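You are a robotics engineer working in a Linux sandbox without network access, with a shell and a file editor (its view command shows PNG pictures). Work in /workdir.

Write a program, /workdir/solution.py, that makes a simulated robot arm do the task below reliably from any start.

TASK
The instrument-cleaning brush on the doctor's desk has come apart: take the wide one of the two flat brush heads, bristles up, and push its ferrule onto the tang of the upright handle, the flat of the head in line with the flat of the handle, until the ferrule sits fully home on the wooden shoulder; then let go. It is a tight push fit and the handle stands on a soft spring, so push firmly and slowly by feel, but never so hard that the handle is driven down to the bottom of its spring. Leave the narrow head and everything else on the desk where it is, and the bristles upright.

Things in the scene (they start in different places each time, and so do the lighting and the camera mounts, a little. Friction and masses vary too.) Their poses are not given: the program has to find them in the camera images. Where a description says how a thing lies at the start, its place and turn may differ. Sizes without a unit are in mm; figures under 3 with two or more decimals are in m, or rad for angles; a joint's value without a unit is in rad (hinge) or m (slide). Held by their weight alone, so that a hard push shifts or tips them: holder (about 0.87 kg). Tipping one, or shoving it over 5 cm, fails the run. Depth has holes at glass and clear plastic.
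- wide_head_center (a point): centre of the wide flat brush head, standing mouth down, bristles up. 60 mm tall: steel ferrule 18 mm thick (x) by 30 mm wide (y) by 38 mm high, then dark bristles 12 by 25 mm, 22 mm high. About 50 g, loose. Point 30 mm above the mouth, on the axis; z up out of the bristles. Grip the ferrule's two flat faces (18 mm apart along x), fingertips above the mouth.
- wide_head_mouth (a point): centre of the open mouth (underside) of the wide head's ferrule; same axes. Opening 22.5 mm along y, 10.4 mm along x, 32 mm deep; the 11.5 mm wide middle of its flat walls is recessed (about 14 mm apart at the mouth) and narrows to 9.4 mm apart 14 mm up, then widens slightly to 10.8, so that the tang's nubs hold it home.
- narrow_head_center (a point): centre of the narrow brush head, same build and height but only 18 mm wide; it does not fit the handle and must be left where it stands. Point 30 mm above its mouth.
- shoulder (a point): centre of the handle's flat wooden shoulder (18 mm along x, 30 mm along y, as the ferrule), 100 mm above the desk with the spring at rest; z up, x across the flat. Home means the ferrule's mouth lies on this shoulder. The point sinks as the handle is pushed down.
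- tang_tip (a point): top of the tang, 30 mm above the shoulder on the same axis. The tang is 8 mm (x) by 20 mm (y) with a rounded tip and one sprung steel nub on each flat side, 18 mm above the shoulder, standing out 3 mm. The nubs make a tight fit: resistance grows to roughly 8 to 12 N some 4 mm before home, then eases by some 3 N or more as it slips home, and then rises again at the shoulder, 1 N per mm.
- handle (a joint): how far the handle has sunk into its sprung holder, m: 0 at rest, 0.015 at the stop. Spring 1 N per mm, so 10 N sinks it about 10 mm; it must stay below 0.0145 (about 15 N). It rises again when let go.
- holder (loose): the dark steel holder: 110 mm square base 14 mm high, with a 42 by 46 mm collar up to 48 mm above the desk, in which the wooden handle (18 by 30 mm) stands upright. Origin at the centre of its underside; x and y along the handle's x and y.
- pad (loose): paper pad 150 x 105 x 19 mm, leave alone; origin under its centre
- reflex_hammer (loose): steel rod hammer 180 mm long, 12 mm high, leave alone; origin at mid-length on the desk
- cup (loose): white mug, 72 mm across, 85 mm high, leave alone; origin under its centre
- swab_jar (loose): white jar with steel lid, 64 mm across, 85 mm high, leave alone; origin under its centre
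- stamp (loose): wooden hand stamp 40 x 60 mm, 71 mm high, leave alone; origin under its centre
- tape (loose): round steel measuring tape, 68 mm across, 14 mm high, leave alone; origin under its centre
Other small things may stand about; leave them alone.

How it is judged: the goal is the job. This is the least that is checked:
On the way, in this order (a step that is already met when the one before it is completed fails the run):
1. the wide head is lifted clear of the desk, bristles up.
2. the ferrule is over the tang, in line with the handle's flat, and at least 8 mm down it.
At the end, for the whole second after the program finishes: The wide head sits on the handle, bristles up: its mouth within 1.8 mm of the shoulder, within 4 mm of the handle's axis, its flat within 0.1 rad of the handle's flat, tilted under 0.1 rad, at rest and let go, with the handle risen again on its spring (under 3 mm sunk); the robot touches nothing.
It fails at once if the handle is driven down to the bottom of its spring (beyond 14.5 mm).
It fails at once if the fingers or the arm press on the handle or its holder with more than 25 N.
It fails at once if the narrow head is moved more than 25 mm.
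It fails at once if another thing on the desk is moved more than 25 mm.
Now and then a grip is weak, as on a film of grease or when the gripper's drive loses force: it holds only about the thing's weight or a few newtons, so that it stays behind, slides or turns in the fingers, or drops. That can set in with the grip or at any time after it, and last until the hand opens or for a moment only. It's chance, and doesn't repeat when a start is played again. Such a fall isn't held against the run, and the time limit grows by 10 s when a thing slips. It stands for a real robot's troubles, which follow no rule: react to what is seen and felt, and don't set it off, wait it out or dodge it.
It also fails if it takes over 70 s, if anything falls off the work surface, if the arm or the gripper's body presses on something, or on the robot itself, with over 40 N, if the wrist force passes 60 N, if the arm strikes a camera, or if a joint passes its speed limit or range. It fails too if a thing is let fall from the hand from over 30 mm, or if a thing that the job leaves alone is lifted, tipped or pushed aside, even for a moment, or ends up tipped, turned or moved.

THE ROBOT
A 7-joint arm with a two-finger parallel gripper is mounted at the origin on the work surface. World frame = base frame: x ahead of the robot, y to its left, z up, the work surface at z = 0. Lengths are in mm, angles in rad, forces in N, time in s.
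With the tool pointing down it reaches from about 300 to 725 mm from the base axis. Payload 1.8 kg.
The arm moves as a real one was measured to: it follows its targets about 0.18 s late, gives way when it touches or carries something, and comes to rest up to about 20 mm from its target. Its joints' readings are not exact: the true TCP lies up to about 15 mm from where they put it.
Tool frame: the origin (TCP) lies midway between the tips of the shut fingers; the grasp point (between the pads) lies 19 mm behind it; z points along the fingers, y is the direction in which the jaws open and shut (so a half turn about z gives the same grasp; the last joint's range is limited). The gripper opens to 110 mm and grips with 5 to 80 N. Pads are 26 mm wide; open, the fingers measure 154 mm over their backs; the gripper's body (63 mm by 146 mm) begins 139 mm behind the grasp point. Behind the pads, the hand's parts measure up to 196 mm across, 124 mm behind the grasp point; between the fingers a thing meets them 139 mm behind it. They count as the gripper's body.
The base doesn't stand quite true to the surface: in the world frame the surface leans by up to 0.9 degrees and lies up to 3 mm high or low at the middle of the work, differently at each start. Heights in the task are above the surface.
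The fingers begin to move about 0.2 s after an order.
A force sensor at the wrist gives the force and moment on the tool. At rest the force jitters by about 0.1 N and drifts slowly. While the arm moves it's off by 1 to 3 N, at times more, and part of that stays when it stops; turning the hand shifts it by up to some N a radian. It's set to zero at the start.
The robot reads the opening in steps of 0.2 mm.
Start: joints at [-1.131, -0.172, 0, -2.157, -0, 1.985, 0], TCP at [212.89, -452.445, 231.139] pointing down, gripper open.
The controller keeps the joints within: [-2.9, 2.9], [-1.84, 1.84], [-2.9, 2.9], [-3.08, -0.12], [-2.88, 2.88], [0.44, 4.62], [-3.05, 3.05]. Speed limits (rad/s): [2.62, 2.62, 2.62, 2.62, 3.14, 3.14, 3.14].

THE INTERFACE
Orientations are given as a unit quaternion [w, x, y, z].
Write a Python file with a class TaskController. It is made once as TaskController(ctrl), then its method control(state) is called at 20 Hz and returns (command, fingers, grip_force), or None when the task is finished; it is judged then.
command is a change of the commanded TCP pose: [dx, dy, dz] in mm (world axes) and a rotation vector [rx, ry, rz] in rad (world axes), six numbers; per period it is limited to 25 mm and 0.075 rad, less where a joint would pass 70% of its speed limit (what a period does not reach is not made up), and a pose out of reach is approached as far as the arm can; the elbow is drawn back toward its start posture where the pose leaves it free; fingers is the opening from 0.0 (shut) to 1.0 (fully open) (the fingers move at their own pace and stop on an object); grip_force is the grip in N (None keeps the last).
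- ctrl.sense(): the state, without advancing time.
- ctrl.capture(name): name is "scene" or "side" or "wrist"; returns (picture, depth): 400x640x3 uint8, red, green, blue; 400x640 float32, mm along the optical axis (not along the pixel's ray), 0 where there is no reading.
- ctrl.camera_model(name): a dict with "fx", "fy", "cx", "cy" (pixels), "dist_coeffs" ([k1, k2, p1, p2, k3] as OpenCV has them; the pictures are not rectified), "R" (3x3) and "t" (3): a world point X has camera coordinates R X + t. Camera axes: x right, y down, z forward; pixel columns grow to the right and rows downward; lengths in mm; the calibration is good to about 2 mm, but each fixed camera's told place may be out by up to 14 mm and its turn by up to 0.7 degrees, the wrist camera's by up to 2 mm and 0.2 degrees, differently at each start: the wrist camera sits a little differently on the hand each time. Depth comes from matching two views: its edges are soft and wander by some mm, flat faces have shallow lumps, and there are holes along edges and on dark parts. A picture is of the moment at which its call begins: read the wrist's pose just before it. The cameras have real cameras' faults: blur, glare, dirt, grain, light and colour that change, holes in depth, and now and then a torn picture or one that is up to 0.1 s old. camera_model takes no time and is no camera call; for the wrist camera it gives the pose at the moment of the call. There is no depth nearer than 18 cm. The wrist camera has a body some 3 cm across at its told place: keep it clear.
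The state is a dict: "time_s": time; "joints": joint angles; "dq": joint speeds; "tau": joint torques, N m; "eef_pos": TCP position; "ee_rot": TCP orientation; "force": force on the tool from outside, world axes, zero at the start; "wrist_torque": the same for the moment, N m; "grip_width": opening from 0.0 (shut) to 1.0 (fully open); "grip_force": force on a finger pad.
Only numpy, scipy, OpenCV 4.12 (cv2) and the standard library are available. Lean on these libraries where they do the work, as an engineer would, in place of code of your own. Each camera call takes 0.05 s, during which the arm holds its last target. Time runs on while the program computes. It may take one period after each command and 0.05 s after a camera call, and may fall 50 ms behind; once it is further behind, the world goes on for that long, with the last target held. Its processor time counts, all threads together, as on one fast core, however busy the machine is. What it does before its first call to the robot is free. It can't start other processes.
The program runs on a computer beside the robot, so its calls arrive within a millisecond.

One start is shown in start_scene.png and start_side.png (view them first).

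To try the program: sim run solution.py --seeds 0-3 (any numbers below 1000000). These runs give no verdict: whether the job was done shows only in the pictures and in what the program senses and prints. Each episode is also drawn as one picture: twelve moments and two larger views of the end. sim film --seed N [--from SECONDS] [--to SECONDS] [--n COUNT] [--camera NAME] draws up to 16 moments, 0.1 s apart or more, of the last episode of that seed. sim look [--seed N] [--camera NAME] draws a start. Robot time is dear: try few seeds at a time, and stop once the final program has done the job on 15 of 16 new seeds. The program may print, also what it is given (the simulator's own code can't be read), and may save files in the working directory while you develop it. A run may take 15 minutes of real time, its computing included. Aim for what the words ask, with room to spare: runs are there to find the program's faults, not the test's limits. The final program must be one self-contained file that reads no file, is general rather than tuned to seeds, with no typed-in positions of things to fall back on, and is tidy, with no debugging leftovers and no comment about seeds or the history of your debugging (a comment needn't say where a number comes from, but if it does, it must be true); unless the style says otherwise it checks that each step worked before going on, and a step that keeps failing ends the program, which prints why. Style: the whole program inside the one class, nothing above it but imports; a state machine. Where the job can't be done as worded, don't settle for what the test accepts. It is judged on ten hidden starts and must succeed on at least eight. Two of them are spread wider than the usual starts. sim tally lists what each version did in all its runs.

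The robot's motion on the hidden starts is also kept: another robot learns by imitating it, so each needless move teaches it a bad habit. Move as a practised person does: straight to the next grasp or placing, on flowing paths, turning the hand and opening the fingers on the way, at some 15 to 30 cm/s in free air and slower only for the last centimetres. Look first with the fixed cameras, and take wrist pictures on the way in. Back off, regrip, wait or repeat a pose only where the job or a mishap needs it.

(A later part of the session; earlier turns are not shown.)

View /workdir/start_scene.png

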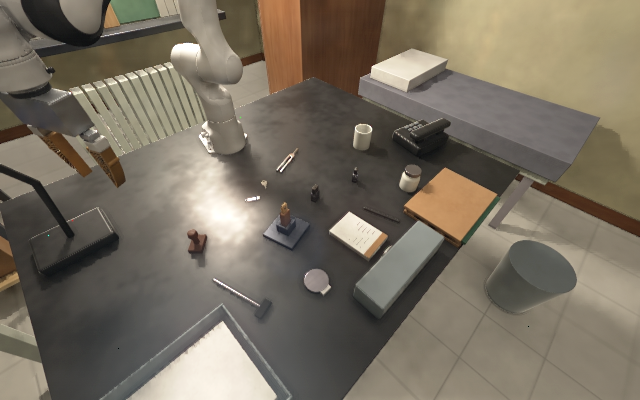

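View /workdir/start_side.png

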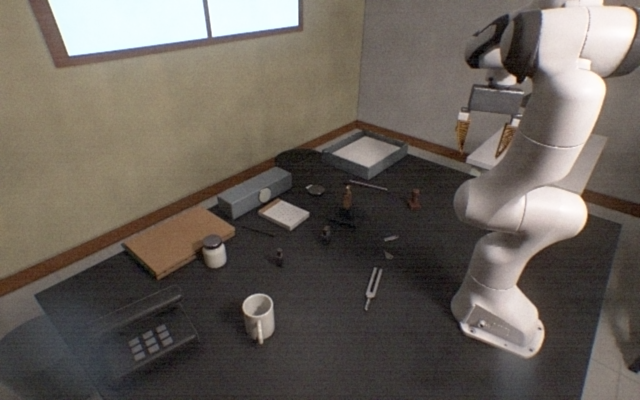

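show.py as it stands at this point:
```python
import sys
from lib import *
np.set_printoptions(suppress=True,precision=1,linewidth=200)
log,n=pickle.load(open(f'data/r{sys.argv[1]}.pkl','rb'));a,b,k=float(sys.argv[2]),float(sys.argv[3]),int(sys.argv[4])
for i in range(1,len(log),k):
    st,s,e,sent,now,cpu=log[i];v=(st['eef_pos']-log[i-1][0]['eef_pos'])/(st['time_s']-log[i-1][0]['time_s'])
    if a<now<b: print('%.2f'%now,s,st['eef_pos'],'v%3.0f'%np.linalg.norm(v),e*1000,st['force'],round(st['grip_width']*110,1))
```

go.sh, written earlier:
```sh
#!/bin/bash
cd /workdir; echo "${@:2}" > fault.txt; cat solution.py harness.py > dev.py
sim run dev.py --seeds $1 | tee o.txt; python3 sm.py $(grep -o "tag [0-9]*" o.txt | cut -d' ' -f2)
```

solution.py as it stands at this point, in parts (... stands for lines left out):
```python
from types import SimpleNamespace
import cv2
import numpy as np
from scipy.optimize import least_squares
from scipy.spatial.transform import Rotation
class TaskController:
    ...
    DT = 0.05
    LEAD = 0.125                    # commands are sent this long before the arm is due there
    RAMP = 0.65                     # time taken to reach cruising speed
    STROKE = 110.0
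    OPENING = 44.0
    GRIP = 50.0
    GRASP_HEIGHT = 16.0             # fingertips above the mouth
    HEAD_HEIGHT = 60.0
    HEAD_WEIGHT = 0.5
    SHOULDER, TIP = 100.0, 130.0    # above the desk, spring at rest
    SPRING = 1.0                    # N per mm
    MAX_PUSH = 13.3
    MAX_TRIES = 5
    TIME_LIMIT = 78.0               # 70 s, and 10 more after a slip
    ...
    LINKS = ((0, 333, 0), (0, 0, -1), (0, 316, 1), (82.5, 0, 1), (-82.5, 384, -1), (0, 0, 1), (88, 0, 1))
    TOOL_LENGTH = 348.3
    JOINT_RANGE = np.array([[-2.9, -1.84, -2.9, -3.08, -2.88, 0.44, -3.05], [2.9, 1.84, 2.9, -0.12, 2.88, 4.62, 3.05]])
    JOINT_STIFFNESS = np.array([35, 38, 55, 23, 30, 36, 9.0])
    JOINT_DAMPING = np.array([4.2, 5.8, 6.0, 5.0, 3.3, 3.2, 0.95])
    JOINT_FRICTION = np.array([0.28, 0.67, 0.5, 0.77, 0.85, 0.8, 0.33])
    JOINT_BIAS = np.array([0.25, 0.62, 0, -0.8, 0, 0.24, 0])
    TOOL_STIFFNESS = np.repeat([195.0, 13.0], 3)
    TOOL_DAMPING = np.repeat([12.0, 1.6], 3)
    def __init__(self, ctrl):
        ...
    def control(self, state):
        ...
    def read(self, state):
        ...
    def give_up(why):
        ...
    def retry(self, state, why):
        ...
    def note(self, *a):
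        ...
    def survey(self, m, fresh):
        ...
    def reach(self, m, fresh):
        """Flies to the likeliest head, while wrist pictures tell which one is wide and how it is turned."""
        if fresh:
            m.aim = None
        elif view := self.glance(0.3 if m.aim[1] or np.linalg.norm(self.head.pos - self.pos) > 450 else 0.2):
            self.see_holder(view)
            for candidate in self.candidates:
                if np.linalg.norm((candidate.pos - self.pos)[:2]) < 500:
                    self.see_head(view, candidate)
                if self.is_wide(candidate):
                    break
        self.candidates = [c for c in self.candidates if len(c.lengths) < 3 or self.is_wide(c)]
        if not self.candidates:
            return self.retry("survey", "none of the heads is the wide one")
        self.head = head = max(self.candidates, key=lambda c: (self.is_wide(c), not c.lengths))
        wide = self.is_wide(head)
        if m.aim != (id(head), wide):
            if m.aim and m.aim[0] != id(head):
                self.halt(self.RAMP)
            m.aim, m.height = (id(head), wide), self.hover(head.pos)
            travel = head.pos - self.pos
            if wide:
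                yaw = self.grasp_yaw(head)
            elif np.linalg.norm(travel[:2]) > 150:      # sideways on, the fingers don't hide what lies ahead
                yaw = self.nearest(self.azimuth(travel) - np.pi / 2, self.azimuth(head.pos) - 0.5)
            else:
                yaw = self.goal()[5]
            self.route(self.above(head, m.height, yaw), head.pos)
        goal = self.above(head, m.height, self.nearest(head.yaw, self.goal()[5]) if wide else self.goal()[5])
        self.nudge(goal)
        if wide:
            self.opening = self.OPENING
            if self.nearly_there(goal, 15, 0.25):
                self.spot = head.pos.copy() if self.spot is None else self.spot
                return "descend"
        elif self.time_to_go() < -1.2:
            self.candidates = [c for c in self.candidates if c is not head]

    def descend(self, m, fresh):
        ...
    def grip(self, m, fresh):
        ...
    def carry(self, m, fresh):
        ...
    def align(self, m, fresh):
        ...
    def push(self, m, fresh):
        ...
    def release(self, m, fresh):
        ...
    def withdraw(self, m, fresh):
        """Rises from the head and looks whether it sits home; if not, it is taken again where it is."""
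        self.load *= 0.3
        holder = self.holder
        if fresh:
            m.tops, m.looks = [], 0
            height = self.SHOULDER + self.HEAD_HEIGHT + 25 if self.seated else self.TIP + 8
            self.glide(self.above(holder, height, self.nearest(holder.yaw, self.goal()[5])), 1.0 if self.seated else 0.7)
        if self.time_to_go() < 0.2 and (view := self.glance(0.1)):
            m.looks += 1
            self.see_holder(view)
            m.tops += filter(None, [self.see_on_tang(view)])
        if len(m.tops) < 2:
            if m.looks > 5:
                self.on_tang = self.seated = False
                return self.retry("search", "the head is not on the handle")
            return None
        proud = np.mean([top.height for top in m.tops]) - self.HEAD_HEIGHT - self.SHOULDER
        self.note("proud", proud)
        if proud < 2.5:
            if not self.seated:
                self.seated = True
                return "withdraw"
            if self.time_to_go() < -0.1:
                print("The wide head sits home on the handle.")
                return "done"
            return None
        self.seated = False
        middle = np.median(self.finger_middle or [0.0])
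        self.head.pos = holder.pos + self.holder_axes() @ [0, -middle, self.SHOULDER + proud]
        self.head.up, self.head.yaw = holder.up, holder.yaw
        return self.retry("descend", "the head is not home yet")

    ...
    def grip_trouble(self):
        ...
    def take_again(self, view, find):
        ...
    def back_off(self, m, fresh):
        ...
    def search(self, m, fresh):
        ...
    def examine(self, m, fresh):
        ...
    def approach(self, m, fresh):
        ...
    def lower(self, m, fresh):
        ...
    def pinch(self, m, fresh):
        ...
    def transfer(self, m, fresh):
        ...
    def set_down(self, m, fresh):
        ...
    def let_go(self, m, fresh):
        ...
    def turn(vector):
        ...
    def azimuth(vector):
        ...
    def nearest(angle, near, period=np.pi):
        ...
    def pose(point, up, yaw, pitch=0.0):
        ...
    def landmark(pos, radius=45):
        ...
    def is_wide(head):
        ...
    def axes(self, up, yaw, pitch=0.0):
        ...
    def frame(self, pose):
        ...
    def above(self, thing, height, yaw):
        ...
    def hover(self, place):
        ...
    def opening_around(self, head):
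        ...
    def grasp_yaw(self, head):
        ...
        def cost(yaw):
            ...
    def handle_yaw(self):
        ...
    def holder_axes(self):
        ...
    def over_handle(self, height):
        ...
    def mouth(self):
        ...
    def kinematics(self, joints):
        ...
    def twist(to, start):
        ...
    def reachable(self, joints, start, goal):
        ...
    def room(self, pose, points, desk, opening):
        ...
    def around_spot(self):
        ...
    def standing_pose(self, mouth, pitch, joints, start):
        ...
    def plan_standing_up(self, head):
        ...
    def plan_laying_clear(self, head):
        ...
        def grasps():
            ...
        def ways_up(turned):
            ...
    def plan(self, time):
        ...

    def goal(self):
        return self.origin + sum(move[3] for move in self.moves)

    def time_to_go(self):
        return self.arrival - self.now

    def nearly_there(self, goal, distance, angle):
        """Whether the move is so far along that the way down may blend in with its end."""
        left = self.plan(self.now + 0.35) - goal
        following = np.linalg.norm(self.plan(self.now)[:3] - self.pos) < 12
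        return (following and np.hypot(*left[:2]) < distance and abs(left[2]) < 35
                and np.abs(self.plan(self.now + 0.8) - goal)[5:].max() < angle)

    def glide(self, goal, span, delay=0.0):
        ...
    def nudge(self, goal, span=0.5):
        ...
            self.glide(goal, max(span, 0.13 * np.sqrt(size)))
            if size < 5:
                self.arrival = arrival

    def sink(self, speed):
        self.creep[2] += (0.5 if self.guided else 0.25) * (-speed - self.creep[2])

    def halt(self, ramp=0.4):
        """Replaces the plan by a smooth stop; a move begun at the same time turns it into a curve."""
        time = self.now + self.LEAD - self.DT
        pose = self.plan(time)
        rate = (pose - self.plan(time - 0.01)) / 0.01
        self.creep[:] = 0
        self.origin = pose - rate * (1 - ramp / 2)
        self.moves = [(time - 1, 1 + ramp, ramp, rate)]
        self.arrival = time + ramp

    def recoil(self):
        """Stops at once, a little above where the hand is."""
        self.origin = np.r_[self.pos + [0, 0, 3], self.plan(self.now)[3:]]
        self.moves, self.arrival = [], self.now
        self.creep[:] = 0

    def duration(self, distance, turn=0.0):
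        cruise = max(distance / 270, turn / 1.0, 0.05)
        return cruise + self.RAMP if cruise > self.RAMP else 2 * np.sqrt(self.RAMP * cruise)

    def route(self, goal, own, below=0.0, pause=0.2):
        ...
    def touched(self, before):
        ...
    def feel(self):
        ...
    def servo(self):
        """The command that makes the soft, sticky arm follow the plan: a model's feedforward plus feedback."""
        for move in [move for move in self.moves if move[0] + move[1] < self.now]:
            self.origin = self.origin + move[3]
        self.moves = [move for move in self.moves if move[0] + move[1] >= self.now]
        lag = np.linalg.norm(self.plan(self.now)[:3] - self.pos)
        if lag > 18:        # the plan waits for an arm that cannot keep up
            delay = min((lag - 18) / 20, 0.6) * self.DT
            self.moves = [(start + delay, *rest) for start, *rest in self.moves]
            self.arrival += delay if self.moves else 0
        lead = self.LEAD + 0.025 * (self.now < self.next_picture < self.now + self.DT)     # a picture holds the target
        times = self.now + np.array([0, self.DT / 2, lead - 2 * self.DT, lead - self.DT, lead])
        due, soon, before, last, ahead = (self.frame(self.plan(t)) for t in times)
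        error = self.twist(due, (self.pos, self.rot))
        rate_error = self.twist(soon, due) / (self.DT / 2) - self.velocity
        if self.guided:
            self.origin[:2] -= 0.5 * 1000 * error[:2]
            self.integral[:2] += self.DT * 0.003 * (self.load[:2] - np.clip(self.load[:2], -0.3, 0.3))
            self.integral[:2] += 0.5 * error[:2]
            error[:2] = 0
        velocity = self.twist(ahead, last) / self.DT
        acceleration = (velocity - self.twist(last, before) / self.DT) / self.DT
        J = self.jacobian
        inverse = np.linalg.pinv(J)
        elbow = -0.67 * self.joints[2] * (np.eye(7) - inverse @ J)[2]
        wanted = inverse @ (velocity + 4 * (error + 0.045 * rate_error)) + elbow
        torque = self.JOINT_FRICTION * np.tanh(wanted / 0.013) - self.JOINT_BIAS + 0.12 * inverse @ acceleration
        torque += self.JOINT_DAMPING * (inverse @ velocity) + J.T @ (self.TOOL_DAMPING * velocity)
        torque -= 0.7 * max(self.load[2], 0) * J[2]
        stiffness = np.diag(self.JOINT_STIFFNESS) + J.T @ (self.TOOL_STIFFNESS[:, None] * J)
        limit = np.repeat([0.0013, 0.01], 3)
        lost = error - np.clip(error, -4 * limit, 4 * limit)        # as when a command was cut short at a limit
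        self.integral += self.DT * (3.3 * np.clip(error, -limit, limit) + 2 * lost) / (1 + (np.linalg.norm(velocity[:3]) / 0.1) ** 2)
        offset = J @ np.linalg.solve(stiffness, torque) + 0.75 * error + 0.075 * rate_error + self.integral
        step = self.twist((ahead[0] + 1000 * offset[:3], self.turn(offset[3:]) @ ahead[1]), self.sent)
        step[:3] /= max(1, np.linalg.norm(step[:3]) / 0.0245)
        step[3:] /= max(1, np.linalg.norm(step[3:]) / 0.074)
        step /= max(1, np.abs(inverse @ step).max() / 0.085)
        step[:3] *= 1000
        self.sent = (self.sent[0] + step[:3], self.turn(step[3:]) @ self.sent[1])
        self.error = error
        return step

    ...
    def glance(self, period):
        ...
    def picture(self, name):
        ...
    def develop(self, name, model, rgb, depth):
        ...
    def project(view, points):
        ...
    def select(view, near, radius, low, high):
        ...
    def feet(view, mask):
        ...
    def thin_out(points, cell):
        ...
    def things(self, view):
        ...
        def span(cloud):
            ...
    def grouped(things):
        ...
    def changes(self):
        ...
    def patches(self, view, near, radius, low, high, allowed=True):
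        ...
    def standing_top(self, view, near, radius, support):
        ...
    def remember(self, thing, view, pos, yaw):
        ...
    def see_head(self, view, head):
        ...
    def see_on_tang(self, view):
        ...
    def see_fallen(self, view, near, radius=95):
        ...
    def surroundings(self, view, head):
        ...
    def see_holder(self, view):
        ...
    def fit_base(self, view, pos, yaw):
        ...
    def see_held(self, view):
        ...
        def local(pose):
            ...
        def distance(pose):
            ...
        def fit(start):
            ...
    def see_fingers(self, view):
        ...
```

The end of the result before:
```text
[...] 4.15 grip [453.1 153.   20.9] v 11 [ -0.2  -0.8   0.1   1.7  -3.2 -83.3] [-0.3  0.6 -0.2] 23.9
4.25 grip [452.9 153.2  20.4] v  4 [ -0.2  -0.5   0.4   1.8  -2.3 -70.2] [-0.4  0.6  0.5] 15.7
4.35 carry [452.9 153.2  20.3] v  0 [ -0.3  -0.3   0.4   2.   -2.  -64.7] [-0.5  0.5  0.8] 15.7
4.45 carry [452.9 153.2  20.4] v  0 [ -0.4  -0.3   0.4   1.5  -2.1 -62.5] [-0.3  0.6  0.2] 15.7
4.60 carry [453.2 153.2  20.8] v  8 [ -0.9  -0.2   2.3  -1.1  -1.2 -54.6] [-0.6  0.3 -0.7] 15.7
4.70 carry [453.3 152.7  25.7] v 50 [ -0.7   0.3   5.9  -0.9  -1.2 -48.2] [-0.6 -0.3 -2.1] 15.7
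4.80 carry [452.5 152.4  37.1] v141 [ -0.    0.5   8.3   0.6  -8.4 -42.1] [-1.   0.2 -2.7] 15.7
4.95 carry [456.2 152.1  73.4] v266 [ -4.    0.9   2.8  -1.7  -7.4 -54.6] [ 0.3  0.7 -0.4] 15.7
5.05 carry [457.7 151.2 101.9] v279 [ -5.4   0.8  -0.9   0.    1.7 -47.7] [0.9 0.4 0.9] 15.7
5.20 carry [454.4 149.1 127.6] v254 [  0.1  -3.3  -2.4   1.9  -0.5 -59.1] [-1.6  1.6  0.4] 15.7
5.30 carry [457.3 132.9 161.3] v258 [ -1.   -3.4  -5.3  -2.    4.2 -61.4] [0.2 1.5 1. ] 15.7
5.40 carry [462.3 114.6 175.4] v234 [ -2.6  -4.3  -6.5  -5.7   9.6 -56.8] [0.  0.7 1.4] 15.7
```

```bash
cd /workdir && cat > e23.py <<'E'
exec(open('ed.py').read())
R('''            if m.aim and m.aim[0] != id(head):
                self.halt(self.RAMP)
            m.aim, m.height = (id(head), wide), self.hover(head.pos)
            travel = head.pos - self.pos
''','''            if m.aim:
                self.halt(self.RAMP, turn_only=m.aim[0] == id(head))
            m.aim, m.height = (id(head), wide), self.hover(head.pos)
            travel = head.pos - self.pos
''')
R('elif np.linalg.norm(travel[:2]) > 150:      # sideways','elif np.linalg.norm(travel[:2]) > 300:      # sideways')
a=s.index('    def halt(self');b=s.index('    def recoil')
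s=s[:a]+'''    def halt(self, ramp=0.4, turn_only=False):
        """Replaces the plan by a smooth stop; a move begun at the same time makes a curve of it."""
        time = self.now + self.LEAD - self.DT
        stops = np.arange(7) >= (5 if turn_only else 0)
        pose = self.plan(time)
        rate = stops * (pose - self.plan(time - 0.01)) / 0.01
        self.creep[:] = 0
        self.origin = np.where(stops, pose - rate * (1 - ramp / 2), self.origin)
        self.moves = [(*timing, change * ~stops) for *timing, change in self.moves if np.any(change * ~stops)]
        self.moves.append((time - 1, 1 + ramp, ramp, rate))
        self.arrival = max(move[0] + move[1] for move in self.moves)

'''+s[b:]
R('''        following = np.linalg.norm(self.plan(self.now)[:3] - self.pos) < 12
        return (following and np.hypot''','''        return (self.lag() < 13 and np.hypot''')
R('''    def nearly_there(self''','''    def lag(self):
        """How far the hand is behind the plan, with 0.01 rad counted as 1.5 mm."""
        error = self.twist(self.frame(self.plan(self.now)), (self.pos, self.rot))
        return max(1000 * np.linalg.norm(error[:3]), 150 * np.linalg.norm(error[3:]))

    def nearly_there(self''')
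R('''        lag = np.linalg.norm(self.plan(self.now)[:3] - self.pos)
        if lag > 18: ''','''        if (lag := self.lag()) > 18: ''')
R('cruise = max(distance / 270, turn / 1.0, 0.05)','cruise = max(distance / 270, turn / 0.95, 0.05)')
W()
E
python3 e23.py; ./go.sh 27-28 swap; for t in $(grep -o "tag [0-9]*" o.txt | cut -d' ' -f2); do python3 show.py $t 1.9 4.9 2; done
```

```text
seed 27: ran (13.5 s)
  peaks (forces smoothed over 0.04 s; joint_speed as a share of its limit): {'wrist_N': 7.88, 'joint_speed': 0.47}
  printed:
    reach@0.10 descend@3.20 grip@4.40 carry@4.75 align@6.60 push@8.00 release@10.40 withdraw@10.95 The wide head sits home on the handle.
    done@12.20 
    tag 3423 slowest 0.022
seed 28: ran (14.3 s)
  peaks (forces smoothed over 0.04 s; joint_speed as a share of its limit): {'wrist_N': 10.2, 'joint_speed': 0.38}
  printed:
    reach@0.10 descend@3.50 grip@4.65 carry@5.00 align@7.10 push@8.55 release@11.10 withdraw@11.75 The wide head sits home on the handle.
    done@13.00 
    tag 7908 slowest 0.022
seed 27 drawn, picture: /workdir/pics/film_37_27.png
seed 28 drawn, picture: /workdir/pics/film_37_28.png
2 run
3423 at130 [ 1.1 -0.6] 126 [-0.7 -0.1] entryF [0.3 0.6 0.4] home [ 0.4  0.1 92.4] Fmax 8.4 Fend 8.1 gap 0.3 lat 1.1 relF 8.4 4.3 ['0.064'] [' [ -1.06 -13.8   -0.  ] 201 142 422'] ['1.365']
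7908 at130 [-0.7  0.7] 126 [-1.1 -0.1] entryF [0.2 0.4 0.4] home [-0.2  0.3 90.7] Fmax 10.9 Fend 9.7 gap 0.3 lat 1.1 relF 9.8 3.9 ['-0.68'] [' [ -1.6  -14.52   0.01] 193 135 428'] ['1.001']
2.00 reach [ 450.9 -127.9  228.6] v273 [ 2.5  2.1 -1.4  3.5  1.   0. ] [0.5 1.1 0.3] 110.0
2.15 reach [473.8 -95.7 223.5] v263 [ 1.2  2.9 -1.   7.1 -0.9 -5.7] [-0.2 -1.   1.3] 110.0
2.30 reach [486.1 -72.1 218.9] v270 [-2.3  2.  -0.4  1.1  2.3 -2.5] [ 1.5 -0.3  1.6] 110.0
2.40 reach [491.3 -36.2 208.1] v247 [-1.8  2.3 -0.2  1.9  2.5 -3.2] [ 2.4 -0.8  0. ] 84.1
2.50 reach [488.8 -10.5 200. ] v284 [-2.   1.3 -1.2  2.2  0.2  0.2] [ 1.9 -0.9 -0.6] 51.3
2.65 reach [479.8  31.3 183.2] v309 [-2.2 -3.  -0.5 -1.   3.1  0.5] [1.4 0.9 0.1] 44.3
2.75 reach [470.2  54.1 171.3] v261 [ 0.7 -1.   0.1  4.2  0.3 -4.3] [ 0.7 -0.8  0.5] 44.0
2.90 reach [463.5  75.8 161.1] v250 [ 0.   2.5 -1.7  7.   4.4  6.2] [-0.8  0.9 -0.5] 44.0
3.00 reach [455.  109.9 145.6] v249 [-0.1  2.1 -2.7  9.2  7.3 -6. ] [0.4 0.1 0. ] 44.0
3.10 reach [448.5 128.1 134.5] v217 [  1.5   1.5  -3.1   8.3   4.1 -11.4] [ 0.1 -0.8  0.1] 44.0
3.25 descend [443.9 145.3 116.9] v154 [ 1.7 -0.1 -0.4 12.   2.1  2.6] [-0.3  0.4 -1.3] 44.0
3.35 descend [442.6 150.5 107.7] v 93 [  1.9  -1.7   1.6   6.5  -2.9 -10.7] [-0.4  1.4 -1.4] 44.0
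3.50 descend [443.3 149.3 102.3] v 53 [ 0.   1.3  0.4  0.5 -4.4  4.5] [ 0.   0.1 -1. ] 44.0
3.60 descend [446.1 143.6  96.5] v 50 [-1.4  3.8 -1.4  5.6 -0.3  3.2] [ 0.4 -0.9 -0.8] 44.0
3.75 descend [446.  146.2  86.7] v 76 [ 0.2  1.5 -1.9  1.8  0.2  3.3] [-0.7 -1.   0.4] 44.0
3.90 descend [447.3 147.7  78. ] v 90 [ 0.5  2.4 -1.8  6.4  0.2 -3.2] [-0.4 -0.9 -0.3] 44.0
4.00 descend [451.5 149.6  62.8] v113 [ -1.3   1.5  -2.3   6.6   2.3 -14.5] [0.4 0.2 0.2] 43.8
4.15 descend [451.1 148.8  43.3] v136 [-0.6  1.3 -0.3 -1.  -2.2  5.5] [-0.7 -0.4 -0.4] 37.3
4.30 descend [449.8 146.8  31. ] v115 [ 1.   2.4  3.2 -2.4 -8.  -6.6] [-0.1 -0.5 -0.5] 31.1
4.40 grip [449.6 149.3  21.1] v 49 [ 0.7  0.5  3.3 -7.2 -8.7 -6.7] [ 0.1  0.2 -0.4] 25.1
4.50 grip [449.9 150.   19.2] v 11 [ 0.3  0.3  2.3 -4.1 -6.8 -4.8] [-0.2 -0.2 -0.5] 24.1
4.60 grip [450.  151.6  19.2] v 23 [ 0.2 -0.7  1.5 -1.7 -4.1 -1.9] [-0.1  0.3 -0.1] 23.9
4.70 grip [450.  153.1  19.3] v  7 [ 0.1 -1.8  1.3 -4.1 -3.7  2.4] [-0.6 -0.1 -0.6] 15.7
4.80 carry [450.6 151.7  19.5] v 19 [-0.4 -0.4  1.1 -3.6 -3.1  6.4] [-0.3 -0.4 -0.5] 15.7
2.05 reach [393.6 -77.8 180. ] v300 [ 1.1  2.8 -0.6  7.7  3.5 -2.9] [ 0.8 -0.1 -0.1] 110.0
2.20 reach [402.4 -52.9 169.4] v277 [ 1.2  3.1  2.5  3.1 -1.9 -1.7] [ 0.9  0.2 -0.1] 110.0
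2.30 reach [409.2 -13.9 160.2] v264 [ 1.4  2.6  3.   1.9 -2.9 -2.5] [ 0.9  0.3 -1.1] 110.0
2.45 reach [410.7  26.2 158.7] v276 [ 1.9  2.4  1.2  5.   0.4 -3.7] [ 1.2 -0.1 -0.4] 110.0
2.60 reach [409.8  52.8 158.4] v254 [ 1.4  4.1 -2.4 10.6  6.1 -1.7] [-1.2 -0.6 -0. ] 110.0
2.70 reach [412.8  90.7 156. ] v257 [-1.2  5.4 -4.9 11.5 12.9 -1.9] [0.6 1.1 2.2] 110.0
2.85 reach [411.3 132.4 144.1] v304 [-0.4  4.1 -3.7  3.2  8.5 -0.3] [ 0.5  1.  -0.1] 110.0
3.00 reach [409.6 159.2 133.9] v256 [ 0.7  3.4 -1.5 13.1  4.  -3.3] [-0.7  2.  -1.1] 110.0
3.10 reach [410.2 189.7 121.4] v210 [-0.2  1.6 -1.9 17.   5.6 -9.4] [-0.3  1.9 -1.3] 110.0
3.25 reach [409.8 209.3 109.8] v129 [ 0.1 -2.  -0.8 -2.2  1.3 -2.5] [ 0.3  1.  -0.1] 101.0
3.35 reach [410.  210.3 103.3] v 60 [ 0.1  0.3  1.  -1.3 -3.6 -1.3] [0.5 0.4 0.5] 64.7
3.50 descend [411.3 209.3  99.7] v 31 [-0.6  0.9  1.6 -3.7 -5.  -3.8] [ 0.8  0.2 -1. ] 46.5
3.60 descend [412.6 209.3  99.3] v  9 [-0.2  0.1  1.  -6.8 -5.1 17.3] [-0.3  0.2  0. ] 44.0
3.70 descend [414.1 207.8 100.2] v 26 [-0.4  0.3 -0.3 -0.2 -1.9 23.3] [-0.7  0.3  0.1] 44.0
3.85 descend [416.2 206.6  98.7] v 22 [-0.4 -1.2 -2.9  1.9  5.4 -3.6] [-0.7  0.5 -0.1] 44.0
4.00 descend [417.1 203.6  93.4] v 74 [-0.1  1.4 -3.5  3.9  5.8  2.8] [-1.7 -0.3  0.4] 44.0
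4.10 descend [420.8 197.8  78.9] v116 [-1.1  2.8 -2.7  4.2  5.5  2.3] [ 0.2 -1.3  0.6] 44.0
4.25 descend [422.9 197.1  60.3] v128 [-0.8  1.3 -0.8  1.7  2.3 -3.7] [-1.6  0.1 -0.6] 43.3
4.40 descend [423.2 197.5  48.1] v117 [ 0.5  0.2  0.7  1.6 -1.3  5.6] [ 0.  -0.9 -0.9] 38.8
4.50 descend [424.5 197.1  33.2] v 89 [ 0.2  0.2  1.3  1.9 -1.3  5.8] [-0.6  0.3 -0.2] 31.4
4.65 grip [424.6 197.3  23.7] v 57 [ 0.1  0.3  1.8 -1.8 -4.1  4.6] [-0.2  0.1 -0.2] 25.4
4.75 grip [424.3 197.4  20.6] v 25 [-0.   0.5  1.8 -1.4 -4.2  1.6] [ 0.1 -0.2 -0.1] 24.1
4.85 grip [423.6 198.5  20. ] v 14 [ 0.1 -0.   1.3 -0.5 -2.9 -0.3] [-0.1  0.3 -0. ] 24.1
```

```bash
cd /workdir && cat > e24.py <<'E'
exec(open('ed.py').read())
R('elif np.linalg.norm(travel[:2]) > 300:      # sideways','elif np.linalg.norm(travel[:2]) > 150:      # sideways')
R('if proud < 2.5:','if proud < 1.6:')
R('print("The wide head sits home on the handle.")','print("The wide head sits home: its mouth is seen %+.1f mm from the shoulder." % proud)')
W()
E
python3 e24.py; ./go.sh 29 drop 0 0.9; ./go.sh 30 weak 2 17.8; ./go.sh 31 drop 1.2 0.3
```

```text
seed 29: ran (17.65 s, 0.05 s of it while the program computed)
  peaks (forces smoothed over 0.04 s; joint_speed as a share of its limit): {'wrist_N': 10.55, 'joint_speed': 0.43}
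  printed:
    reach@0.10 descend@3.10 grip@4.30 carry@4.65 5.2 s: the head stayed behind
    search@5.25 descend@6.90 grip@8.10 carry@8.40 align@10.15 push@11.65 release@14.40 withdraw@15.05 The wide head sits home: its mouth is seen -1.1 mm from the shoulder.
    done@16.30 
    tag 6716 slowest 0.029
seed 29 drawn, picture: /workdir/pics/film_38_29.png
1 run
6716 at130 [-0.9 -0.3] 126 [1.8 0.1] entryF [0.4 0.5 0.5] home [ 0.9 -0.1 89.9] Fmax 11.1 Fend 9.8 gap -0.6 lat 1.3 relF 9.8 3.5 ['-1.09'] [' [ -1.77 -14.78  -0.01] 184 152 427'] ['1.301']
seed 30: ran (16.0 s)
  peaks (forces smoothed over 0.04 s; joint_speed as a share of its limit): {'wrist_N': 10.26, 'joint_speed': 0.24}
  printed:
    reach@0.10 descend@2.30 grip@3.50 carry@3.85 align@5.60 push@6.95 9.0 s: the head slid in the fingers
    release@9.00 withdraw@9.25 10.0 s: the head is not home yet
    descend@10.00 grip@10.55 push@11.00 release@12.80 withdraw@13.45 The wide head sits home: its mouth is seen -0.1 mm from the shoulder.
    done@14.70 
    tag 1959 slowest 0.030
seed 30 drawn, picture: /workdir/pics/film_39_30.png
1 run
1959 at130 [-0.8 -0.7] 126 [ 0.2 -0.2] entryF [0.5 0.5 0.4] home [ 0.7 -0.1 91.3] Fmax 11.6 Fend 9.8 gap 1.1 lat 1.6 relF 10.2 4.0 ['-0.06'] [' [ -3.23 -14.53  -0.03] 186 150 435'] ['1.684']
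seed 31: ran (43.95 s, 0.15 s of it while the program computed)
  peaks (forces smoothed over 0.04 s; joint_speed as a share of its limit): {'wrist_N': 9.03, 'joint_speed': 0.7}
  printed:
    reach@0.10 descend@3.25 grip@4.70 carry@5.05 5.6 s: the head stayed behind
    search@5.60 descend@6.90 grip@8.30 carry@8.65 10.6 s: the head was dropped
    search@10.55 examine@11.80 approach@13.55 lower@15.72 pinch@17.67 transfer@18.37 set_down@25.02 let_go@27.97 examine@29.37 reach@31.62 descend@33.02 grip@34.32 carry@34.62 align@36.72 push@38.07 release@40.72 withdraw@41.32 The wide head sits home: its mouth is seen -1.1 mm from the shoulder.
    done@42.57 
    tag 1760 slowest 0.073
seed 31 drawn, picture: /workdir/pics/film_40_31.png
1 run
1760 at130 [ 1.7 -0.7] 126 [-0.4 -0.2] entryF [0.5 0.9 0.3] home [ 0.2 -0.4 90.6] Fmax 9.9 Fend 9.1 gap -0.3 lat 1.2 relF 9.2 3.8 ['-1.10'] [' [ -1.96 -14.3   -0.01] 179 148 424'] ['1.536']
```

```bash
cd /workdir && python3 show.py 1760 3.2 7.2 1; awk '$1>4.5 && $1<7.2' data/r1760.txt; python3 show.py 1760 18.3 25.2 5
```

```text
3.25 descend [611.1 171.5 184.4] v303 [-0.4  3.3 -2.2  4.6  0.7  0.9] [-0.   0.4  1.2] 44.3
3.30 descend [619.4 182.  178.5] v294 [-0.3  3.3 -1.7  2.  -0.  -9.5] [-0.6 -0.1 -0.1] 44.0
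3.35 descend [627.2 191.8 172.7] v275 [  0.1   3.7  -1.3  -0.8  -0.9 -18.2] [-1.  -0.2 -0.1] 44.0
3.40 descend [635.2 201.1 167. ] v271 [ -0.3   3.7  -1.3  -2.8  -0.3 -23.1] [-1.5 -0.7 -0.4] 44.0
3.50 descend [643.5 210.5 161.4] v274 [ -2.8   1.1  -1.7  -4.6   2.7 -22. ] [-0.5 -0.2  1.2] 44.0
3.55 descend [657.  228.  147.9] v259 [ -3.1  -1.1  -1.   -4.    1.4 -16.7] [1.9 0.2 0.5] 44.0
3.60 descend [660.7 234.9 139.8] v226 [ -1.9  -3.2   0.1  -2.4  -2.6 -23. ] [1.6 0.6 1.5] 44.0
3.70 descend [663.1 240.1 131.2] v205 [ -0.1  -4.9   2.9  -1.9  -5.3 -11.2] [-0.2  0.9 -0.5] 44.0
3.75 descend [668.5 243.5 114.2] v182 [-0.7 -4.2  4.  -2.7 -2.1 -1.3] [0.7 2.2 0. ] 44.0
3.80 descend [670.6 242.5 106.7] v157 [-1.3 -2.7  4.3 -3.4 -0.7  1.2] [-0.3 -0.  -0.3] 44.0
3.90 descend [671.8 240.2 100.3] v139 [-1.1  2.3  2.6 -1.3 -4.6 -7.2] [-0.6 -0.1 -0.8] 44.0
3.95 descend [673.3 235.9  89.1] v121 [-1.1  4.5  1.7  0.3 -5.3 -6.3] [-0.6 -0.3 -0.2] 44.0
4.00 descend [674.  235.5  83.8] v106 [-0.9  5.5  0.8  1.6 -5.4 -4.2] [ 0.1 -0.9  0.6] 44.0
4.10 descend [675.  236.7  78.8] v107 [-1.5  3.1 -0.   1.5 -0.5 -1.3] [ 0.4 -1.3 -0.2] 44.0
4.15 descend [676.1 242.   67.2] v128 [-1.5  0.7  0.3  1.   1.7 -2. ] [ 0.1  0.6 -0.7] 44.0
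4.20 descend [675.7 244.3  60.9] v134 [-0.8 -1.2  0.8  0.9  1.7 -2.9] [-0.2  0.7 -0.2] 42.6
4.30 descend [674.7 245.7  54.8] v127 [ 1.2 -1.5  1.5  0.3 -3.5 -0.3] [-0.3  1.3 -0.6] 40.1
4.35 descend [674.5 244.   43.4] v115 [ 1.   0.3  1.9  0.4 -4.3  3.5] [-0.3  0.8 -1.5] 35.3
4.40 descend [675.4 242.1  38.5] v107 [ 0.2  2.6  2.2  0.7 -4.4  6.9] [-0.  -0.4 -0.8] 32.1
4.50 descend [676.6 240.9  34.3] v 91 [-1.7  4.5  2.7  0.5 -2.   5.5] [ 0.6 -1.4 -0.3] 29.4
4.55 descend [677.6 241.5  27.7] v 67 [-1.9  3.8  3.1  1.  -1.  -0.1] [ 0.8 -0.6 -0.9] 25.6
4.60 descend [677.2 243.2  25.4] v 58 [-1.5  2.1  3.5  1.6 -0.5  0.4] [-0.4 -0.2 -1.2] 24.6
4.70 grip [676.2 244.9  24. ] v 49 [ 0.3 -1.   3.2  1.7 -1.6  3.8] [ 0.4 -0.2 -0.8] 24.1
4.75 grip [674.9 247.6  24. ] v 30 [ 0.5 -2.   2.4 -0.5 -2.1  6. ] [-0.5  0.6 -0.7] 24.1
4.80 grip [675.1 247.6  24.8] v 17 [ 0.1 -1.9  1.5 -2.  -1.8  6.1] [-0.2  0.7 -0.1] 23.9
4.85 grip [675.8 246.7  25.8] v 30 [-0.7 -0.9  0.5 -2.3 -0.8  6.3] [ 0.2  0.5 -0. ] 23.9
4.90 grip [676.4 245.3  26.4] v 32 [-1.4  0.6 -0.1 -1.7 -0.3  5. ] [0.2 0.3 0.5] 23.9
4.95 grip [676.6 244.5  26.5] v 18 [-1.7  1.7 -0.2 -1.4 -0.5  5.9] [0.5 0.4 0.2] 15.7
5.00 grip [676.6 244.7  26.6] v  4 [-1.8  1.7 -0.3 -1.4 -0.4  4.2] [-0.  -0.4  0.6] 15.7
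5.05 carry [676.4 245.1  26.6] v  9 [-1.8  1.5 -0.3 -0.4  0.3  2.1] [ 0.2 -0.6  0.7] 15.7
5.10 carry [676.2 245.8  26.6] v 16 [-1.6  0.9 -0.3  0.3  1.  -0.9] [-0.  -0.2  0.2] 15.7
5.15 carry [675.8 246.7  26.6] v 19 [-1.3  0.1 -0.3  0.3  1.  -3.5] [ 0.2 -0.5  0.2] 15.4
5.20 carry [675.4 247.3  26.7] v 14 [-1.  -0.4 -0.1 -0.4  0.4 -4.1] [-0.  -0.3 -0.2] 17.4
5.30 carry [675.3 247.5  26.9] v  7 [-1.  -0.6  1.9 -1.7  0.3 -0.7] [-0.3 -0.3 -0.7] 17.7
5.35 carry [675.5 246.9  29. ] v 21 [-1.  -0.1  3.6 -1.7  0.2  1.3] [-0.1 -0.3 -0.8] 17.7
5.40 carry [675.6 246.4  31.3] v 48 [-1.1  0.4  5.9 -1.5  0.4  2.8] [-0.  -0.4 -1.1] 17.7
5.45 carry [675.4 246.   35.5] v 84 [-1.   0.8  7.8 -0.9 -0.8  3.3] [ 0.3 -0.4 -2. ] 17.4
5.50 carry [675.3 246.   42.5] v140 [-0.7  0.6  8.5 -0.9 -3.   3. ] [ 0.1 -0.  -1.8] 16.9
5.60 search [675.3 246.5  52.3] v196 [-0.8 -0.6  5.1 -3.4 -5.7  3. ] [ 0.9  1.1 -1.9] 11.7
5.65 search [676.3 246.4  78.8] v265 [-1.2 -0.8  3.2 -4.4 -5.2  3.4] [ 0.5  1.1 -0.2] 5.0
5.70 search [677.2 245.6  93.6] v298 [-2.  -0.6  0.6 -4.  -1.7  3.7] [ 1.  -0.4  1.1] 1.7
5.75 search [677.6 244.4 107.7] v284 [-2.3  0.1 -1.8 -2.6  1.4  4.1] [ 1.  -0.1  1.8] 0.5
5.80 search [677.3 243.1 120.5] v257 [-1.9  0.8 -4.2 -1.2  3.1  4.7] [0.7 0.1 2.3] 0.5
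5.85 search [676.6 242.2 131.2] v214 [-1.2  1.3 -6.5 -0.7  3.5  5. ] [-0.7 -0.2  2.2] 9.5
5.90 search [676.2 241.7 139.2] v161 [-0.7  1.6 -8.4 -0.8  4.2  4.9] [-1.6 -0.4  1.9] 26.4
5.95 search [676.3 241.6 144.1] v 98 [-0.7  1.5 -9.4 -1.2  5.7  4.3] [-0.9 -0.5  2.1] 37.8
6.00 search [676.7 241.9 145.7] v 34 [-1.1  1.1 -9.1 -1.7  6.9  3.6] [0.6 0.1 2.4] 41.8
6.05 search [676.3 241.8 144.4] v 29 [-0.7  1.1 -7.1 -1.2  5.1  3.1] [1.1 0.  1.5] 43.3
6.10 search [675.5 241.7 141.1] v 66 [ 0.1  1.3 -3.9  0.2  1.   2.6] [ 0.3  0.6 -0. ] 43.8
6.15 search [674.6 241.6 137.2] v 81 [ 1.   1.4  0.   1.7 -3.5  2. ] [ 0.1  0.2 -0.9] 53.0
6.20 search [674.4 241.8 134. ] v 65 [ 1.2  1.1  3.3  2.2 -5.9  1.4] [ 0.3 -0.4 -1.4] 69.9
6.25 search [674.7 242.3 132.4] v 34 [ 0.9  0.6  4.9  1.7 -5.9  1. ] [ 0.5  0.1 -1.7] 89.3
6.30 search [675.1 242.7 132.6] v 12 [ 0.5  0.2  4.6  1.  -4.6  0.8] [ 0.3 -0.2 -0.8] 102.8
6.35 search [675.4 243.  134.1] v 31 [ 0.2 -0.1  3.1  0.3 -2.7  0.8] [ 0.2  0.  -0.6] 107.5
6.40 search [675.9 243.3 136.1] v 41 [-0.3 -0.3  1.2 -0.4 -0.1  0.8] [0.2 0.4 0.2] 109.0
6.45 search [676.3 243.4 137.8] v 35 [-0.7 -0.5 -0.5 -0.8  2.2  0.7] [-0.3  0.3  0.7] 109.8
6.50 search [676.5 243.5 138.7] v 18 [-0.9 -0.5 -1.4 -1.1  3.3  0.5] [-0.2  0.1  0.4] 110.0
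6.55 search [676.5 243.5 138.6] v  2 [-0.9 -0.5 -1.3 -1.2  3.1  0.3] [-0.5  0.4 -0.2] 110.0
6.60 search [676.4 243.3 138.1] v 11 [-0.7 -0.3 -0.8 -0.9  2.3  0.3] [-0.4 -0.  -0.1] 110.0
6.65 search [676.3 243.  137.6] v 11 [-0.7 -0.1 -0.3 -0.4  1.7  0.5] [-0.2 -0.1 -0.3] 110.0
6.70 search [676.3 242.8 137.3] v  6 [-0.7  0.1 -0.1 -0.1  1.5  0.8] [-0.2 -0.1 -0.2] 110.0
6.75 search [676.3 242.8 137.2] v  2 [-0.6  0.2  0.   0.   1.4  0.9] [ 0.   0.2 -0.1] 110.0
6.90 descend [676.2 242.9 137.2] v  4 [-0.4 -0.2  0.2 -0.3  0.8  0.4] [ 0.1 -0.1 -0.4] 110.0
6.95 descend [675.9 243.3 137. ] v  3 [-0.3 -0.3  0.3 -0.1  0.7  0.2] [-0.2 -0.1  0.1] 110.0
7.00 descend [675.9 243.3 136.9] v  1 [-0.4 -0.2  0.3 -0.   0.7 -1.7] [-0.2 -0.   0.3] 110.0
7.10 descend [675.9 243.2 136.7] v  5 [-0.4  0.4  0.1  1.7 -0.1 -5. ] [ 0.3 -0.3 -0.1] 110.0
7.15 descend [673.9 244.8 134.7] v 32 [ 0.4 -0.   0.1  3.3 -1.3 -0.2] [ 0.2 -0.9 -0.2] 101.0
4.70 descend top [25.2 12. ] 60.258816
4.70 descend head 32 [675.1 246.9  10.3] [-0.0388  0.0114  0.9992] 1.85
5.30 carry fingers [8.56 6.41]
5.30 carry fit [ -4.12 -15.82  -0.02] 185 150 394
5.60 carry fingers [7.02 3.37]
5.60 carry fit [ -4.48 -15.16  -0.15] 0 100 301
5.60 carry fit [ -4.39 -40.84  -0.02] 122 110 301
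6.85 search top [25.1 11.9] 60.217503
6.85 search head 5 [676.4 246.4  10.9] [-0.038   0.0143  0.9992] 1.756
6.90 descend top [24.6 13. ] 59.979527
6.90 descend head 1 [676.1 245.8  10.9] [-0.0377  0.0142  0.9992] 1.765
7.10 descend top [25.  11.6] 60.131344
7.10 descend head 34 [676.  246.3  10.9] [-0.0377  0.0143  0.9992] 1.748
18.32 pinch [516.  122.9  14.1] v  1 [-0.5 -0.8 -0.  -1.5 -0.6  0.3] [-0.2 -0.5 -0.7] 24.1
18.57 transfer [515.9 122.4  14.5] v  9 [-0.4 -0.3  0.8  1.7  0.6 -4.1] [-0.1 -0.2 -1.2] 24.1
18.82 transfer [515.3 120.9  31.9] v139 [  0.2   1.2   6.5   7.  -10.6  -7.3] [-0.7 -0.8 -2.6] 24.1
19.07 transfer [516.9 120.8  93.9] v299 [-1.5  1.3  1.3  9.2 -6.1 -7.4] [ 0.5 -1.9 -1.2] 24.1
19.32 transfer [515.9 121.  161.2] v211 [-0.4  1.1 -6.8 -1.  13.5 -7.8] [ 0.3 -1.1  0.3] 24.1
19.57 transfer [515.8 123.5 186.9] v 59 [ 0.6 -0.8 -5.7  2.  13.7 -7.4] [-0.7 -0.3  0.3] 24.1
19.82 transfer [520.2 126.2 188.4] v 32 [ 0.7 -0.2 -5.2  4.   6.7 -4.6] [-0.3 -0.1 -2. ] 24.1
20.07 transfer [530.5 131.2 186.7] v 49 [-2.3  0.1 -3.5  4.   1.7 -4.6] [ 0.3 -0.4 -1.1] 24.1
20.32 transfer [536.8 135.6 184.7] v 31 [-1.   1.1 -1.5  3.5 -1.1 -1. ] [-0.6 -0.4 -0.4] 24.1
20.57 transfer [544.2 142.4 184.9] v 39 [-0.9 -0.2 -1.7  2.7 -1.3  3.5] [ 0.5 -0.  -0.1] 24.1
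20.82 transfer [551.3 147.6 183.4] v 36 [-0.4 -0.  -0.1  1.4 -0.8  3. ] [-0.4 -1.  -1.3] 24.1
21.07 transfer [558.6 153.6 183.2] v 37 [-0.2 -0.5  0.   0.2  0.6  2.1] [ 0.6  0.5 -0.5] 24.1
21.32 transfer [565.9 158.9 182.9] v 36 [ 0.  -0.4  0.3 -0.8  1.1  1.7] [ 0.1 -0.4 -0.8] 24.1
21.57 transfer [573.3 164.5 182.8] v 36 [ 0.2 -0.5  0.4 -1.5  1.   1.5] [ 0.  -0.7 -0.4] 24.1
21.82 transfer [579.8 169.3 181.6] v 47 [ 1.2  0.1  1.6 -0.8 -0.7  2.4] [-0.4 -0.1 -1.2] 24.1
22.07 transfer [589.2 175.6 182.5] v 52 [-0.7 -0.7  0.7 -2.1 -0.2  2.6] [-0.   0.6 -1. ] 24.1
22.32 transfer [596.  180.7 181.7] v 32 [ 0.1 -0.4  1.5 -2.  -1.4  1.9] [-0.7  0.1 -1.3] 24.1
22.57 transfer [603.6 185.9 182.9] v 32 [ 0.  -0.2  0.3 -2.5  0.3  1.2] [-0.7  0.8 -0.8] 24.1
22.82 transfer [611.1 191.1 182.5] v 37 [ 0.1  0.1  0.7 -2.7  0.   0.7] [-1.   0.4 -0.5] 24.1
23.07 transfer [618.1 197.2 182.8] v 41 [ 0.7 -0.6  0.4 -3.2 -0.8 -0.3] [-1.  -0.1  0.1] 24.1
23.32 transfer [626.2 200.8 182.7] v 38 [ 0.1  1.3  0.5 -1.1 -0.4 -0.7] [-0.7  0.4 -1.5] 24.1
23.57 transfer [633.4 206.8 183.1] v 42 [ 0.4  0.7  0.1 -7.9 -4.7 -0.7] [-0.8 -0.4 -1.1] 24.1
23.82 transfer [639.8 212.6 182.5] v 30 [ 1.6  0.3  0.7 -9.4 -6.7 -0.4] [-1.7  0.1 -1.3] 24.1
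24.07 transfer [645.7 215.3 183.2] v 21 [ 3.2  3.1  0.  -3.9 -8.2 11.6] [-0.3 -0.3  0. ] 24.1
24.32 transfer [651.8 220.9 182.3] v 63 [  4.6   3.    0.9  20.6 -16.3  54.6] [-0.6 -0.8 -1.3] 24.1
24.57 transfer [663.3 227.3 183.8] v 43 [  0.7   2.   -0.6  37.1 -37.3 105.7] [-0.4 -0.2 -0.7] 24.1
24.82 transfer [668.9 234.7 182.1] v 35 [  0.9  -1.2   1.1  34.9 -37.8  91.7] [-1.4 -0.4 -0.6] 24.1
25.12 set_down [673.1 231.4 182.9] v 84 [ -1.2   3.6   0.3 -18.8   9.7 -52.5] [ 0.6 -1.2 -2.2] 24.1
```

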